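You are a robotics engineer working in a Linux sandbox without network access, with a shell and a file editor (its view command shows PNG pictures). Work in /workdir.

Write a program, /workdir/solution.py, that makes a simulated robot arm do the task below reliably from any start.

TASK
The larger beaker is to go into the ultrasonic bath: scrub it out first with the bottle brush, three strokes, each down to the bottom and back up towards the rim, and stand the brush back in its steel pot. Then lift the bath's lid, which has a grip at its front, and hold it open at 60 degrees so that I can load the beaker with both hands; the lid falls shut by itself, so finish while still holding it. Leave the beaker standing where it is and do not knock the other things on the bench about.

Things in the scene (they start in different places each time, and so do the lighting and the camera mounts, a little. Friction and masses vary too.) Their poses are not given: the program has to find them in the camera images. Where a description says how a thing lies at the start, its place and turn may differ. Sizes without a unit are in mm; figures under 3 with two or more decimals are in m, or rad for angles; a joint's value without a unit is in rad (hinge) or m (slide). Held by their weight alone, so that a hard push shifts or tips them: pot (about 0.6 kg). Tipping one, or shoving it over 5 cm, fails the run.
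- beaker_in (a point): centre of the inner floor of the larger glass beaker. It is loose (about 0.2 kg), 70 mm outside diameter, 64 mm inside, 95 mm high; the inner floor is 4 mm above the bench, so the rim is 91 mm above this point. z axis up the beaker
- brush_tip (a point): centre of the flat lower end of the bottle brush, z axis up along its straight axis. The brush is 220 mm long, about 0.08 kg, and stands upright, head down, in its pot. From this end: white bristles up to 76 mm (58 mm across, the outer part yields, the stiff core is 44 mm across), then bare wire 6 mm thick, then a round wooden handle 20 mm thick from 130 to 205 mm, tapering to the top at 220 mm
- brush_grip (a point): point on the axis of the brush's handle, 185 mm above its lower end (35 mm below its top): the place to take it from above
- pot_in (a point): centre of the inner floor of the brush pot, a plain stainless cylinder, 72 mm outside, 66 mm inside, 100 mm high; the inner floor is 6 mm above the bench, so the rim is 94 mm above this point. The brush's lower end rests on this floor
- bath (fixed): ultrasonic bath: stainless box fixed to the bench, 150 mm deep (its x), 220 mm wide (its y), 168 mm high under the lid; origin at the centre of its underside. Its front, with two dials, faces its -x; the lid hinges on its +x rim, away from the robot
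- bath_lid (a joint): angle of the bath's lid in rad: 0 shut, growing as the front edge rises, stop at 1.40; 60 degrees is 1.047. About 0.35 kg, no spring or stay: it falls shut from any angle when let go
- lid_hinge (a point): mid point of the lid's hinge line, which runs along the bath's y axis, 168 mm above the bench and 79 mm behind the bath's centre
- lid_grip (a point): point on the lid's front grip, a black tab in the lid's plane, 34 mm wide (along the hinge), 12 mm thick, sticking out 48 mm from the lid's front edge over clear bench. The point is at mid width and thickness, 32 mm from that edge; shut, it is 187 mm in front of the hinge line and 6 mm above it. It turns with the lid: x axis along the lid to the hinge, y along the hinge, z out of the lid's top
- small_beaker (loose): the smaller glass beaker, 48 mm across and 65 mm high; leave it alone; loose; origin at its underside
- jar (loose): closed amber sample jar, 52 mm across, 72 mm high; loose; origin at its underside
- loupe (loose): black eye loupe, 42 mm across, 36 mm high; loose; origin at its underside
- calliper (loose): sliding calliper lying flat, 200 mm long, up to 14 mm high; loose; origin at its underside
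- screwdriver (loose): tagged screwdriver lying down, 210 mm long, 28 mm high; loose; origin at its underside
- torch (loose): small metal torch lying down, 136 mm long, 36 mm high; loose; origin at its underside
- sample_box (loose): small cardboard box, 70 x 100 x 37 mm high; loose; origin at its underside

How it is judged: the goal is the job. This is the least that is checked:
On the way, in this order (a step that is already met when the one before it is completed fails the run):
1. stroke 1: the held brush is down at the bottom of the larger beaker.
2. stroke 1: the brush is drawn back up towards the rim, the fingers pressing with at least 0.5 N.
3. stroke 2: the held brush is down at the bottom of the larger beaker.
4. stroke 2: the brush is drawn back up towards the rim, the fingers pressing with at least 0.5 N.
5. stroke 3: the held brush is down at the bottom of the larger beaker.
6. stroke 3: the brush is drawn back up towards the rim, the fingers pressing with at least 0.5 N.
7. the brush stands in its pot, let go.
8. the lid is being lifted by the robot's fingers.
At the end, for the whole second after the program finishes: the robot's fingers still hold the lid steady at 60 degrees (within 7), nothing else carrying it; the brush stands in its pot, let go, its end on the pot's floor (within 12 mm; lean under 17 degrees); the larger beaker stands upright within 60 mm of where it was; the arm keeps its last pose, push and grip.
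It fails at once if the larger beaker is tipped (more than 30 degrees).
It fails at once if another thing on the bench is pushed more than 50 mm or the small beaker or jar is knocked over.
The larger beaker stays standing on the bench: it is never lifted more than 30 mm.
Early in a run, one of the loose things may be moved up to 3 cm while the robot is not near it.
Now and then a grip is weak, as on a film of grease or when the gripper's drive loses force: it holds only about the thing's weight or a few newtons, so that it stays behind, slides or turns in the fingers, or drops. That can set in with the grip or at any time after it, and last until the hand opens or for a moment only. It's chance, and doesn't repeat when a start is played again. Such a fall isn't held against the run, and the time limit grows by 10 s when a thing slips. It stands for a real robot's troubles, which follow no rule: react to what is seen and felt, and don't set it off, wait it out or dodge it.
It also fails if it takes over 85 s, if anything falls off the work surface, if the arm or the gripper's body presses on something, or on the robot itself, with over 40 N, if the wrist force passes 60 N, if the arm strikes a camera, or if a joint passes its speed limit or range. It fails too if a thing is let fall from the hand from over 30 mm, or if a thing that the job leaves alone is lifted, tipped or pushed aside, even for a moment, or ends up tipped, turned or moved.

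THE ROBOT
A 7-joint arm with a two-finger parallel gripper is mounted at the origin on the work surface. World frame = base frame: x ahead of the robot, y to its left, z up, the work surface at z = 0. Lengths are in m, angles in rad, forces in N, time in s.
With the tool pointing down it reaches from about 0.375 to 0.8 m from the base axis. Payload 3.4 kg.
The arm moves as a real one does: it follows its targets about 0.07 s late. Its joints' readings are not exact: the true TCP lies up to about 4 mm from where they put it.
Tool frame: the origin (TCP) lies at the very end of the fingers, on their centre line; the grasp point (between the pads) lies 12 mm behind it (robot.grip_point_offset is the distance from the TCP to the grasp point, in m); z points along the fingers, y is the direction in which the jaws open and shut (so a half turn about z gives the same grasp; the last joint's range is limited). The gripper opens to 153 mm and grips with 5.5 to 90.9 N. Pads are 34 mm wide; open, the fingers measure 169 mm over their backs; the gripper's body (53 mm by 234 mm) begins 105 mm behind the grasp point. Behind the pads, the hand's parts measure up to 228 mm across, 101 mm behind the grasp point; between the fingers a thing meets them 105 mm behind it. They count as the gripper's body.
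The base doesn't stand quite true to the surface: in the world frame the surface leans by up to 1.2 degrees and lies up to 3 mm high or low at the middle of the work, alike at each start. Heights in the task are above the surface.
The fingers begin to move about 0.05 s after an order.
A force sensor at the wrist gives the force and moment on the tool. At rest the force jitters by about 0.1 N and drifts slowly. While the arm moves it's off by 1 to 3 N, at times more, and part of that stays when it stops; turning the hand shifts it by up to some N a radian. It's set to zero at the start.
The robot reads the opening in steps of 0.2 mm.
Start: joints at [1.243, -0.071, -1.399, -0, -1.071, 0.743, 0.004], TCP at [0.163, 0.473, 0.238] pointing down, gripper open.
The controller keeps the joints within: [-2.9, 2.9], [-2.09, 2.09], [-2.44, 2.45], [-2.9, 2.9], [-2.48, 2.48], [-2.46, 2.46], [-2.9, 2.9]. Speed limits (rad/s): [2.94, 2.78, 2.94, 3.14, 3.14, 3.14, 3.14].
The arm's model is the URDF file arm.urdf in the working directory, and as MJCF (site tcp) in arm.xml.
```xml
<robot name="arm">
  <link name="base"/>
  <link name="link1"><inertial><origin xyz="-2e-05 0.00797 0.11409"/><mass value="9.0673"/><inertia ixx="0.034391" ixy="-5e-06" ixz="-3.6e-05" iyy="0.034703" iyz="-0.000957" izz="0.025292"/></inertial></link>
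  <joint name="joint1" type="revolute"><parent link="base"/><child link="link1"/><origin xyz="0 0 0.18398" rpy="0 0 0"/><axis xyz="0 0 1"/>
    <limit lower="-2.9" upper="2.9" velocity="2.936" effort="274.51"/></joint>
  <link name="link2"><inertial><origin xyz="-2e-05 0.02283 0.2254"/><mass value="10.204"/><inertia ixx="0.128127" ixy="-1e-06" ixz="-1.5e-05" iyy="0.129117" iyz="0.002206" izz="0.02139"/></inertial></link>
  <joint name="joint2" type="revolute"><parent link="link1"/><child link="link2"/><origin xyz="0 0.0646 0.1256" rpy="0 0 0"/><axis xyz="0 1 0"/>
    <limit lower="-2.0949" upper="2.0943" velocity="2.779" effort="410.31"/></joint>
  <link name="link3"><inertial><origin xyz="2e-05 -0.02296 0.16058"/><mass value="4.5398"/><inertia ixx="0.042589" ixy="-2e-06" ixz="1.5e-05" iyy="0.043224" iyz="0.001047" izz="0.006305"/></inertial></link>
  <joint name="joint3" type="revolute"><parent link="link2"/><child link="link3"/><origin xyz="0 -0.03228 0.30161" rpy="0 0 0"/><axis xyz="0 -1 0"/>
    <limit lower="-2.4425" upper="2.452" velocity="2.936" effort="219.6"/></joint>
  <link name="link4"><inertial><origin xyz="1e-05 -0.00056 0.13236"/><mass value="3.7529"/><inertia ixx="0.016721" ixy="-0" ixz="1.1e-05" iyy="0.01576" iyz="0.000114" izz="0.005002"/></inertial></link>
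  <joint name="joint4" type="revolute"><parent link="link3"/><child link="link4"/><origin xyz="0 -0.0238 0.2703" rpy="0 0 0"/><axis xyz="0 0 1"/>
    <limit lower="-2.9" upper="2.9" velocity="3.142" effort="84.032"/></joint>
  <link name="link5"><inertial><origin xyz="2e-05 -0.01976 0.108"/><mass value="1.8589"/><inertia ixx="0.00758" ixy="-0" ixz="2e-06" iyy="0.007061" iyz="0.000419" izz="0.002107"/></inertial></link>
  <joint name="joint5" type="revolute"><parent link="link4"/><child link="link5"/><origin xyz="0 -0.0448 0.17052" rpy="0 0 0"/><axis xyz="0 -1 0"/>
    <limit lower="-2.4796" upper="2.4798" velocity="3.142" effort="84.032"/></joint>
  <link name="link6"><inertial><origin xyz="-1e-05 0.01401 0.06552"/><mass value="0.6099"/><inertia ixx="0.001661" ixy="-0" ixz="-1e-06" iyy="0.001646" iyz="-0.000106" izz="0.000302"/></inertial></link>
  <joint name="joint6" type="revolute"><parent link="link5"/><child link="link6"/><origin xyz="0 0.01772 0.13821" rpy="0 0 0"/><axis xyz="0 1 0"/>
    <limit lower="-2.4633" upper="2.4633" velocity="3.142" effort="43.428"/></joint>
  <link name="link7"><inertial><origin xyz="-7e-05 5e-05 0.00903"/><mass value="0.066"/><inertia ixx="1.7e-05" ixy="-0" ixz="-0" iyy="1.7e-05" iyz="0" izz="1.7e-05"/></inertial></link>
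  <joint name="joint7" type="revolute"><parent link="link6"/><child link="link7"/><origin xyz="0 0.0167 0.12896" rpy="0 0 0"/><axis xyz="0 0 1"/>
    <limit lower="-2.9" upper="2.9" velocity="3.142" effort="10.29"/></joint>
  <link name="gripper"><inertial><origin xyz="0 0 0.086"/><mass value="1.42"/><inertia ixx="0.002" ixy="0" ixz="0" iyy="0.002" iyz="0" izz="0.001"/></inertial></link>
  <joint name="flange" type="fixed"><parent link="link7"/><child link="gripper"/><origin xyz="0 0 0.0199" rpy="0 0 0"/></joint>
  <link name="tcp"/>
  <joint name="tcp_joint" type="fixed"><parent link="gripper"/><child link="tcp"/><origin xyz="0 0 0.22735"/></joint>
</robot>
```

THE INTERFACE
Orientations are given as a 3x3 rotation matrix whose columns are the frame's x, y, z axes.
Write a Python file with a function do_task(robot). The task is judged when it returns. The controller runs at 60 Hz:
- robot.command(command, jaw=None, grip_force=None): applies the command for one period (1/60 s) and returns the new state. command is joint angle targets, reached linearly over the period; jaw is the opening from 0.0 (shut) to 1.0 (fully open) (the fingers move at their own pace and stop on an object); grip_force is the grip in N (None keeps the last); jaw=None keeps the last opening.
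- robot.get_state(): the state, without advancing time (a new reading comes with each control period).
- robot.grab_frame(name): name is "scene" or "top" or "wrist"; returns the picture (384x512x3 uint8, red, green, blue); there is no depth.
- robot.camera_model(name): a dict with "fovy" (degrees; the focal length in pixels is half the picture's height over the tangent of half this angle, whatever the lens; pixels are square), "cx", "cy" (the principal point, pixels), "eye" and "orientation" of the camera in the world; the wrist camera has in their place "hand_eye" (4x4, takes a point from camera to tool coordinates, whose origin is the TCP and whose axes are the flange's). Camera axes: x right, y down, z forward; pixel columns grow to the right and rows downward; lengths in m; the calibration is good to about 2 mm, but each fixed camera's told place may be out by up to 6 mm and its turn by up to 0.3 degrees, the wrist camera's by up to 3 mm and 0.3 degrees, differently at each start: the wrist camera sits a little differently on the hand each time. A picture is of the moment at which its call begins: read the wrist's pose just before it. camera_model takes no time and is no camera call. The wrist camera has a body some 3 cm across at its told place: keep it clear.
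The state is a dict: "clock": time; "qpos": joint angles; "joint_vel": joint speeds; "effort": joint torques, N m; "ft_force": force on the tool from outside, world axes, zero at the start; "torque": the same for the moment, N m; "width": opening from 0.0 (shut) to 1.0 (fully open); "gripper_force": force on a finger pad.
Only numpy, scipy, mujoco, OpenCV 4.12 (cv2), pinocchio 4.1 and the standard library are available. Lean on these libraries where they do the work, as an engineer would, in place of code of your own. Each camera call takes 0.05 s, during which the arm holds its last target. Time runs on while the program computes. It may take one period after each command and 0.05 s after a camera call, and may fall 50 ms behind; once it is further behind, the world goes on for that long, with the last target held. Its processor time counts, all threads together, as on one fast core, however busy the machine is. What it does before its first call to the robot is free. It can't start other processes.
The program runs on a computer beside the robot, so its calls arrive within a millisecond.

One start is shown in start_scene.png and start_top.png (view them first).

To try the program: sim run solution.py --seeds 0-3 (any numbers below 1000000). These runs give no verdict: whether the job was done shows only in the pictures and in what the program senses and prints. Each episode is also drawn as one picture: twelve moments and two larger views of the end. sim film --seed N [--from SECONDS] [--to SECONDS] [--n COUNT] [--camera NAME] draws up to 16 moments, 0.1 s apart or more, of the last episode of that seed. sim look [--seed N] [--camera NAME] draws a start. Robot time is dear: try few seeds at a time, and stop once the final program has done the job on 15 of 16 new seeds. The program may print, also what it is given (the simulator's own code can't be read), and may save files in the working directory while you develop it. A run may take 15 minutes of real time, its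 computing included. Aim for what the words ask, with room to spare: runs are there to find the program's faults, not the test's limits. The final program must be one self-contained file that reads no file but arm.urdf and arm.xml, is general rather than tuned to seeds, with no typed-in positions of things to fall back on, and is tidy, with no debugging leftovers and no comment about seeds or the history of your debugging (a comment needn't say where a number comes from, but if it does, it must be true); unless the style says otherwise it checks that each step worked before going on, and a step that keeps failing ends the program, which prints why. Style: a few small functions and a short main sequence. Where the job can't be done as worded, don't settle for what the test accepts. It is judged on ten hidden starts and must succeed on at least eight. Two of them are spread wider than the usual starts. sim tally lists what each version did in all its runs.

```bash
cd /workdir; ls -la; cat arm.xml; sim --help; nproc
```

View /workdir/start_scene.png

View /workdir/start_top.png

```text
total 584
drwxr-xr-x  3 agent agent   4096 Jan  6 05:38 .
drwxr-xr-x 23 root  root    4096 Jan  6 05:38 ..
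-rw-r--r--  1 agent agent   3488 Jan  1  1970 arm.urdf
-rw-r--r--  1 agent agent   2423 Jan  1  1970 arm.xml
drwxr-xr-x  2 agent agent   4096 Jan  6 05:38 pics
-rw-r--r--  1 agent agent 296003 Jan  1  1970 start_scene.png
-rw-r--r--  1 agent agent 278034 Jan  1  1970 start_top.png
<mujoco model="arm">
  <compiler angle="radian" eulerseq="XYZ"/>
  <worldbody>
    <body name="link1" pos="0 0 0.18398" euler="0 0 0">
      <joint name="joint1" axis="0 0 1" range="-2.9 2.9" armature="11.5"/>
      <inertial pos="-2e-05 0.00797 0.11409" mass="9.0673" fullinertia="0.034391 0.034703 0.025292 -5e-06 -3.6e-05 -0.000957"/>
      <body name="link2" pos="0 0.0646 0.1256" euler="0 0 0">
        <joint name="joint2" axis="0 1 0" range="-2.0949 2.0943" armature="19.7"/>
        <inertial pos="-2e-05 0.02283 0.2254" mass="10.204" fullinertia="0.128127 0.129117 0.02139 -1e-06 -1.5e-05 0.002206"/>
        <body name="link3" pos="0 -0.03228 0.30161" euler="0 0 0">
          <joint name="joint3" axis="0 -1 0" range="-2.4425 2.452" armature="10.8"/>
          <inertial pos="2e-05 -0.02296 0.16058" mass="4.5398" fullinertia="0.042589 0.043224 0.006305 -2e-06 1.5e-05 0.001047"/>
          <body name="link4" pos="0 -0.0238 0.2703" euler="0 0 0">
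            <joint name="joint4" axis="0 0 1" range="-2.9 2.9" armature="1.33"/>
            <inertial pos="1e-05 -0.00056 0.13236" mass="3.7529" fullinertia="0.016721 0.01576 0.005002 -0 1.1e-05 0.000114"/>
            <body name="link5" pos="0 -0.0448 0.17052" euler="0 0 0">
              <joint name="joint5" axis="0 -1 0" range="-2.4796 2.4798" armature="0.683"/>
              <inertial pos="2e-05 -0.01976 0.108" mass="1.8589" fullinertia="0.00758 0.007061 0.002107 -0 2e-06 0.000419"/>
              <body name="link6" pos="0 0.01772 0.13821" euler="0 0 0">
                <joint name="joint6" axis="0 1 0" range="-2.4633 2.4633" armature="0.244"/>
                <inertial pos="-1e-05 0.01401 0.06552" mass="0.6099" fullinertia="0.001661 0.001646 0.000302 -0 -1e-06 -0.000106"/>
                <body name="link7" pos="0 0.0167 0.12896" euler="0 0 0">
                  <joint name="joint7" axis="0 0 1" range="-2.9 2.9" armature="0.0309"/>
                  <inertial pos="-7e-05 5e-05 0.00903" mass="0.066" fullinertia="1.7e-05 1.7e-05 1.7e-05 -0 -0 0"/>
                  <body name="gripper" pos="0 0 0.0199" euler="0 0 0">
                    <inertial pos="0 0 0.086" mass="1.42" diaginertia="0.002 0.002 0.001"/>
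                    <site name="tcp" pos="0 0 0.22735"/>
                  </body>
                </body>
              </body>
            </body>
          </body>
        </body>
      </body>
    </body>
  </worldbody>
</mujoco>usage: sim [-h] {run,look,film,tally} ...

positional arguments:
  {run,look,film,tally}

options:
  -h, --help            show this help message and exit
4
```

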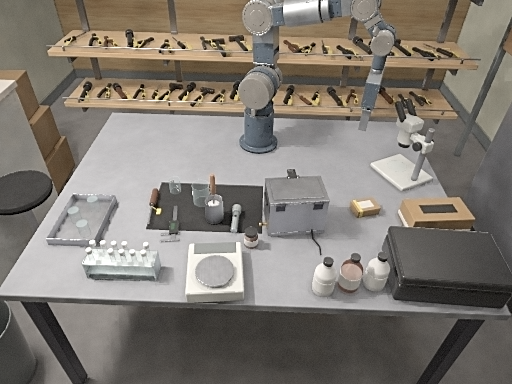

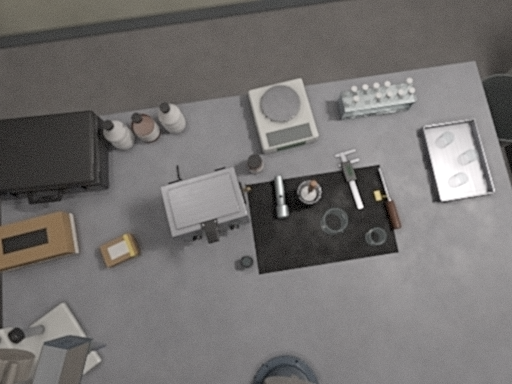

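```bash
cd /workdir; for c in run look film tally; do sim $c --help; done; ls pics; time sim look --seed 1; ls pics; python -V
```

```text
usage: sim run [-h] [--seeds SEEDS] [--film] program

positional arguments:
  program

options:
  -h, --help     show this help message and exit
  --seeds SEEDS
  --film
usage: sim look [-h] [--seed SEED] [--camera CAMERA]

options:
  -h, --help       show this help message and exit
  --seed SEED
  --camera CAMERA
usage: sim film [-h] [--seed SEED] [--from START] [--to STOP] [--n N]
                [--camera CAMERA]

options:
  -h, --help       show this help message and exit
  --seed SEED
  --from START
  --to STOP
  --n N
  --camera CAMERA
usage: sim tally [-h] [program]

positional arguments:
  program

options:
  -h, --help  show this help message and exit
picture: /workdir/pics/look_1.png
look_1.png
Python 3.13.15

real	0m2.185s
user	0m0.021s
sys	0m0.004s
```

```bash
cd /workdir; for s in 2 3 4 5 6 7 8 9 10 11 12 13; do sim look --seed $s --camera top; done; sim look --seed 1 --camera wrist; ls pics; python -c "
import cv2,glob
for f in glob.glob('pics/*'): print(f,cv2.imread(f).shape)"
```

View /workdir/pics/look_1.png

```text
picture: /workdir/pics/look_2.png
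picture: /workdir/pics/look_3.png
picture: /workdir/pics/look_4.png
picture: /workdir/pics/look_5.png
picture: /workdir/pics/look_6.png
picture: /workdir/pics/look_7.png
picture: /workdir/pics/look_8.png
picture: /workdir/pics/look_9.png
picture: /workdir/pics/look_10.png
picture: /workdir/pics/look_11.png
picture: /workdir/pics/look_12.png
picture: /workdir/pics/look_13.png
picture: /workdir/pics/look_14.png
look_1.png
look_10.png
look_11.png
look_12.png
look_13.png
look_14.png
look_2.png
look_3.png
look_4.png
look_5.png
look_6.png
look_7.png
look_8.png
look_9.png
pics/look_12.png (384, 512, 3)
pics/look_5.png (384, 512, 3)
pics/look_10.png (384, 512, 3)
pics/look_8.png (384, 512, 3)
pics/look_9.png (384, 512, 3)
pics/look_4.png (384, 512, 3)
pics/look_3.png (384, 512, 3)
pics/look_6.png (384, 512, 3)
pics/look_7.png (384, 512, 3)
pics/look_14.png (384, 512, 3)
pics/look_13.png (384, 512, 3)
pics/look_11.png (384, 512, 3)
pics/look_1.png (384, 512, 3)
pics/look_2.png (384, 512, 3)
```

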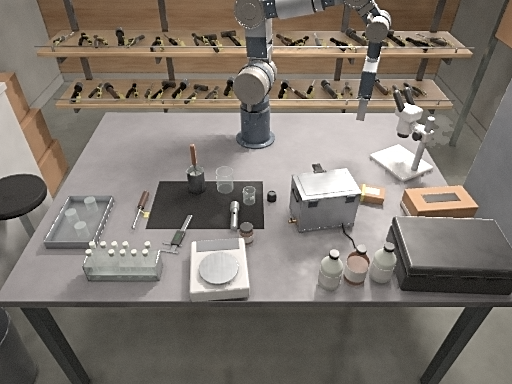

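```bash
cd /workdir; python -c "
import cv2,numpy as np
I=[cv2.resize(cv2.imread(f'pics/look_{i}.png')[110:320,110:430],None,fx=1.8,fy=1.8,interpolation=cv2.INTER_CUBIC) for i in range(2,14)]
cv2.imwrite('m.png',np.vstack([np.hstack(I[i:i+3]) for i in range(0,12,3)]))"
```

View /workdir/m.png

View /workdir/pics/look_14.png

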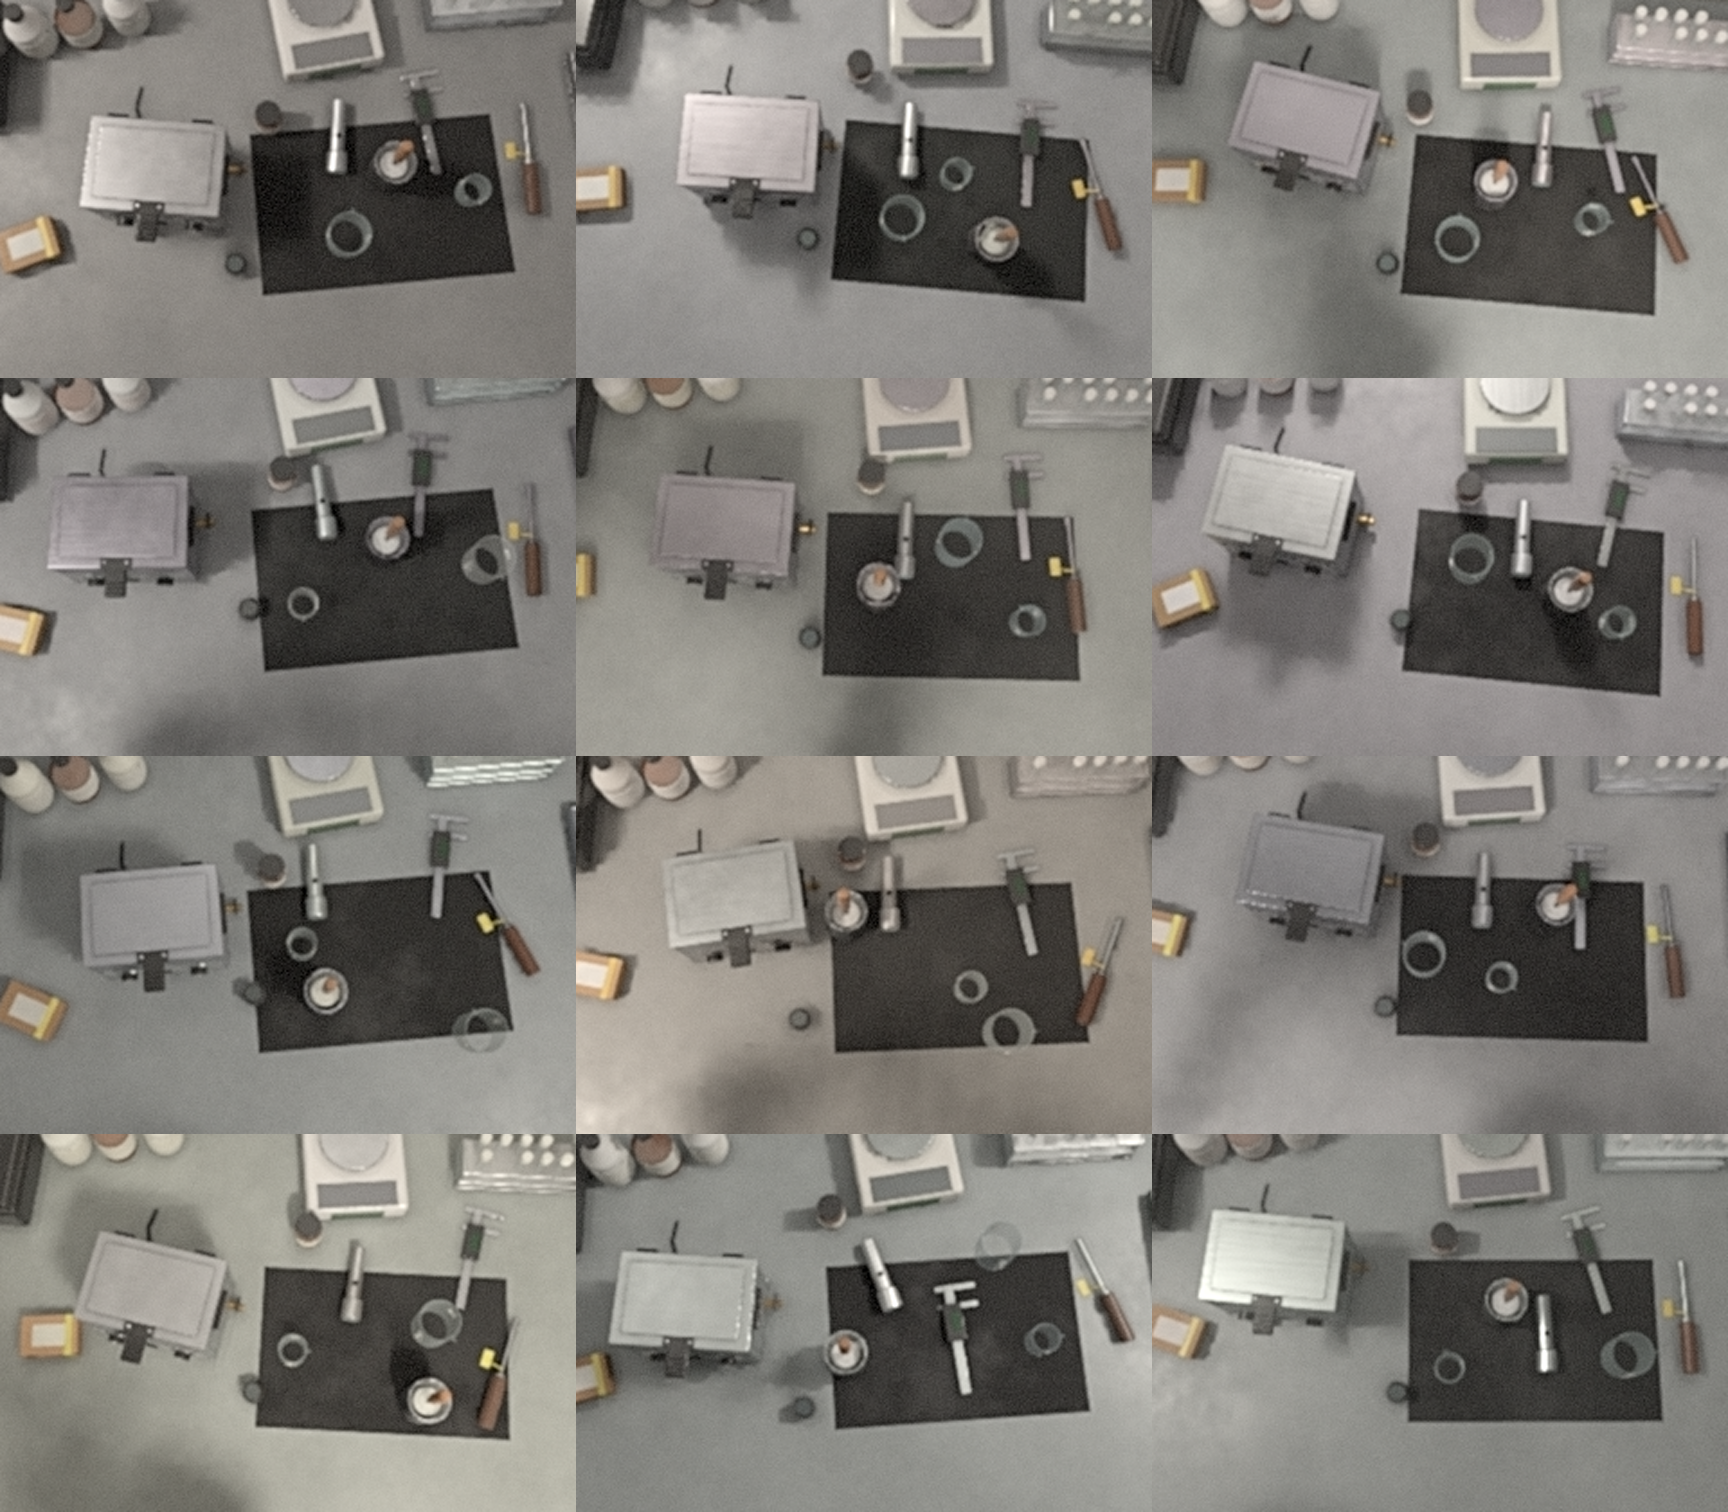

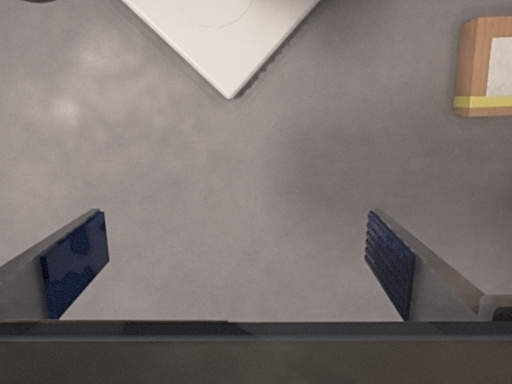

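```bash
cd /workdir; mkdir -p dev data; cat > dev/p0.py <<'E'
import numpy as np, mujoco, os
def do_task(robot):
    np.set_printoptions(precision=4,suppress=True)
    for n in ("scene","top","wrist"): print(n,robot.camera_model(n))
    s=robot.get_state(); print(s, robot.grip_point_offset, os.getcwd())
    m=mujoco.MjModel.from_xml_path("arm.xml"); d=mujoco.MjData(m); d.qpos[:]=s["qpos"]; mujoco.mj_forward(m,d)
    print(d.site_xpos,d.site_xmat.reshape(3,3))
E
time sim run dev/p0.py --seeds 0
```

```text
seed 0: ran (1.3 s)
  peaks (forces smoothed over 0.04 s; joint_speed as a share of its limit): {'wrist_N': 0.03, 'joint_speed': 0.0}
  printed:
    scene {'fovy': 52.86943918479672, 'cx': 253.6160471614637, 'cy': 194.66918624249587, 'eye': array([1.6921, 0.0199, 1.1087]), 'orientation': array([[-0.0218,  0.6643, -0.7471],
           [ 0.9997,  0.0064, -0.0235],
           [-0.0108, -0.7474, -0.6643]])}
    top {'fovy': 51.63123484035928, 'cx': 268.06165790050864, 'cy': 188.0079865982045, 'eye': array([ 0.3277, -0.0094,  1.2866]), 'orientation': array([[-0.0233, -0.9725,  0.2316],
           [-0.9996,  0.0193, -0.0197],
           [ 0.0147, -0.2319, -0.9726]])}
    wrist {'fovy': 54.61597173560906, 'cx': 256.9673222723884, 'cy': 186.89443717205654, 'hand_eye': array([[ 0.0013,  0.9679,  0.2513, -0.0814],
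           [-1.    ,  0.0014, -0.0003, -0.0111],
           [-0.0007, -0.2513,  0.9679, -0.2076],
           [ 0.    ,  0.    ,  0.    ,  1.    ]])}
    {'clock': 0.0, 'qpos': array([ 1.2427, -0.0705, -1.3986,  0.0001, -1.0712,  0.7428,  0.0037]), 'joint_vel': array([-0.0014, -0.0007, -0.001 ,  0.0001, -0.0001,  0.0018,  0.0002]), 'effort': array([  0.1867, -36.4471,  43.2337,  -1.7161,   3.3302,  -0.0281,
             0.0119]), 'ft_force': array([0., 0., 0.]), 'torque': array([-0.0039, -0.0025, -0.0059]), 'gripper_force': 0.0, 'width': 0.9993198168737736} 0.0115 /workdir
    [[0.1628 0.4726 0.2383]] [[-0.3257 -0.9455 -0.0002]
     [-0.9455  0.3257 -0.0005]
     [ 0.0005  0.0001 -1.    ]]
1 run

real	0m1.486s
user	0m0.026s
sys	0m0.000s
```

```bash
cd /workdir; cat > dev/kin.py <<'E'
import numpy as np, mujoco
from scipy.spatial.transform import Rotation as Rot
m=mujoco.MjModel.from_xml_path("arm.xml"); d=mujoco.MjData(m)
def fk(q):
    d.qpos[:]=q; mujoco.mj_kinematics(m,d); mujoco.mj_comPos(m,d)
    return d.site_xpos[0].copy(), d.site_xmat[0].reshape(3,3).copy()
REST=np.array([0,0.1,-1.2,0,-1.0,0.8,0]); W=np.array([0,1,1,1,1,1,0])
def ik(p,R,q,n=4):
    q=q.copy(); J=np.zeros((6,7))
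    for i in range(n):
        p0,R0=fk(q); mujoco.mj_jacSite(m,d,J[:3],J[3:],0)
        e=np.r_[p-p0,Rot.from_matrix(R@R0.T).as_rotvec()]
        z=0.02*W*(REST-q)*(i==0)
        q+=z+J.T@np.linalg.solve(J@J.T+1e-5*np.eye(6),e-J@z)
    return q
def down(yaw,pitch=0): return Rot.from_euler("ZY",[yaw,np.pi-pitch]).as_matrix()
if __name__=="__main__":
    np.set_printoptions(precision=3,suppress=True)
    for x in (.35,.4,.5,.6,.7,.75,.8):
        for z,pt in ((.18,0),(.32,0),(.42,0),(.17,.78),(.33,-.26)):
            q=REST.copy(); p0,_=fk(q)
            for s in np.linspace(0,1,100): q=ik(p0+s*(np.array([x,0,z])-p0),down(0,pt*s),q)
            print(x,z,pt,q,np.linalg.norm(fk(q)[0]-[x,0,z]).round(4))
    e=np.array([ 0.3277, -0.0094,  1.2866]);R=np.array([[-0.0233, -0.9725,  0.2316],[-0.9996,  0.0193, -0.0197],[ 0.0147, -0.2319, -0.9726]]);f=192/np.tan(np.radians(51.63/2))
    for u,v,z in((260,272,0),(398,252,0),(378,167,0),(249,185,0),(212,235,.18),(17,335,.3)):
        r=R@[(u-268)/f,(v-188)/f,1]; print(e+r*(z-e[2])/r[2])
E
python dev/kin.py
```

```text
0.35 0.18 0 [ 0.005 -0.509 -1.843 -0.    -1.29   0.517  0.005] 0.0
0.35 0.32 0 [ 0.005 -0.444 -1.506 -0.    -1.324  0.756  0.005] 0.0
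0.35 0.42 0 [ 0.005 -0.344 -1.22  -0.    -1.308  0.957  0.005] 0.0
0.35 0.17 0.78 [ 0.672 -1.519 -2.524 -0.455 -2.101 -0.614  0.556] 0.0
0.35 0.33 -0.26 [ 0.004 -0.145 -1.273  0.001 -1.286  0.988  0.004] 0.0
0.4 0.18 0 [ 0.005 -0.356 -1.74  -0.    -1.209  0.548  0.005] 0.0
0.4 0.32 0 [ 0.005 -0.31  -1.417 -0.    -1.25   0.785  0.005] 0.0
0.4 0.42 0 [ 0.005 -0.219 -1.136 -0.    -1.234  0.99   0.005] 0.0
0.4 0.17 0.78 [ 0.051 -1.547 -2.54  -0.037 -1.636 -0.267  0.044] 0.0
0.4 0.33 -0.26 [ 0.003 -0.01  -1.159  0.001 -1.21   1.042  0.004] 0.0
0.5 0.18 0 [ 0.004 -0.063 -1.503 -0.    -1.068  0.633  0.004] 0.0
0.5 0.32 0 [ 0.004 -0.036 -1.201 -0.    -1.105  0.872  0.004] 0.0
0.5 0.42 0 [ 0.004  0.044 -0.927 -0.    -1.077  1.094  0.004] 0.0
0.5 0.17 0.78 [ 0.014 -1.107 -2.432 -0.012 -1.22  -0.184  0.016] 0.0
0.5 0.33 -0.26 [ 0.003  0.272 -0.89   0.001 -1.043  1.197  0.003] 0.0
0.6 0.18 0 [ 0.003  0.226 -1.223  0.    -0.937  0.755  0.003] 0.0
0.6 0.32 0 [ 0.003  0.252 -0.929 -0.    -0.948  1.013  0.003] 0.0
0.6 0.42 0 [ 0.003  0.337 -0.651 -0.    -0.881  1.273  0.003] 0.0
0.6 0.17 0.78 [ 0.008 -0.68  -2.245 -0.008 -0.921 -0.124  0.011] 0.0
0.6 0.33 -0.26 [ 0.003  0.591 -0.548  0.001 -0.81   1.452  0.003] 0.0
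0.7 0.18 0 [ 0.003  0.532 -0.883 -0.    -0.788  0.939  0.003] 0.0
0.7 0.32 0 [ 0.003  0.58  -0.575 -0.    -0.734  1.252  0.003] 0.0
0.7 0.42 0 [ 0.003  0.72  -0.249 -0.    -0.528  1.645  0.003] 0.0
0.7 0.17 0.78 [ 0.006 -0.311 -2.006 -0.006 -0.735 -0.069  0.009] 0.0
0.7 0.33 -0.26 [ 0.002  1.392  0.433  0.001 -0.091  2.351  0.003] 0.0208
0.75 0.18 0 [ 0.002  0.706 -0.676 -0.    -0.687  1.073  0.002] 0.0
0.75 0.32 0 [ 0.002  0.791 -0.335 -0.    -0.551  1.464  0.002] 0.0
0.75 0.42 0 [ 0.002  1.091  0.141 -0.     0.019  2.21   0.002] 0.0155
0.75 0.17 0.78 [ 0.005 -0.145 -1.873 -0.006 -0.669 -0.035  0.008] 0.0
0.75 0.33 -0.26 [ 0.002  2.029  1.373  0.001 -0.121  2.624  0.003] 0.2214
0.8 0.18 0 [ 0.002  0.917 -0.417 -0.    -0.534  1.274  0.002] 0.0
0.8 0.32 0 [ 0.002  1.189  0.111 -0.    -0.023  2.041  0.002] 0.009
0.8 0.42 0 [ 0.002 11.481 12.346 -0.     1.207  5.207  0.002] 1.5263
0.8 0.17 0.78 [ 0.004  0.012 -1.732 -0.005 -0.613  0.005  0.007] 0.0
0.8 0.33 -0.26 [  5.868  12.439 -22.828  35.127  25.972  24.512   8.904] 1.4496
[ 0.361 -0.004  0.   ]
[ 0.414 -0.45   0.   ]
[ 0.7  -0.41 -0.  ]
[0.646 0.028 0.   ]
[0.46  0.127 0.18 ]
[0.223 0.563 0.3  ]
```

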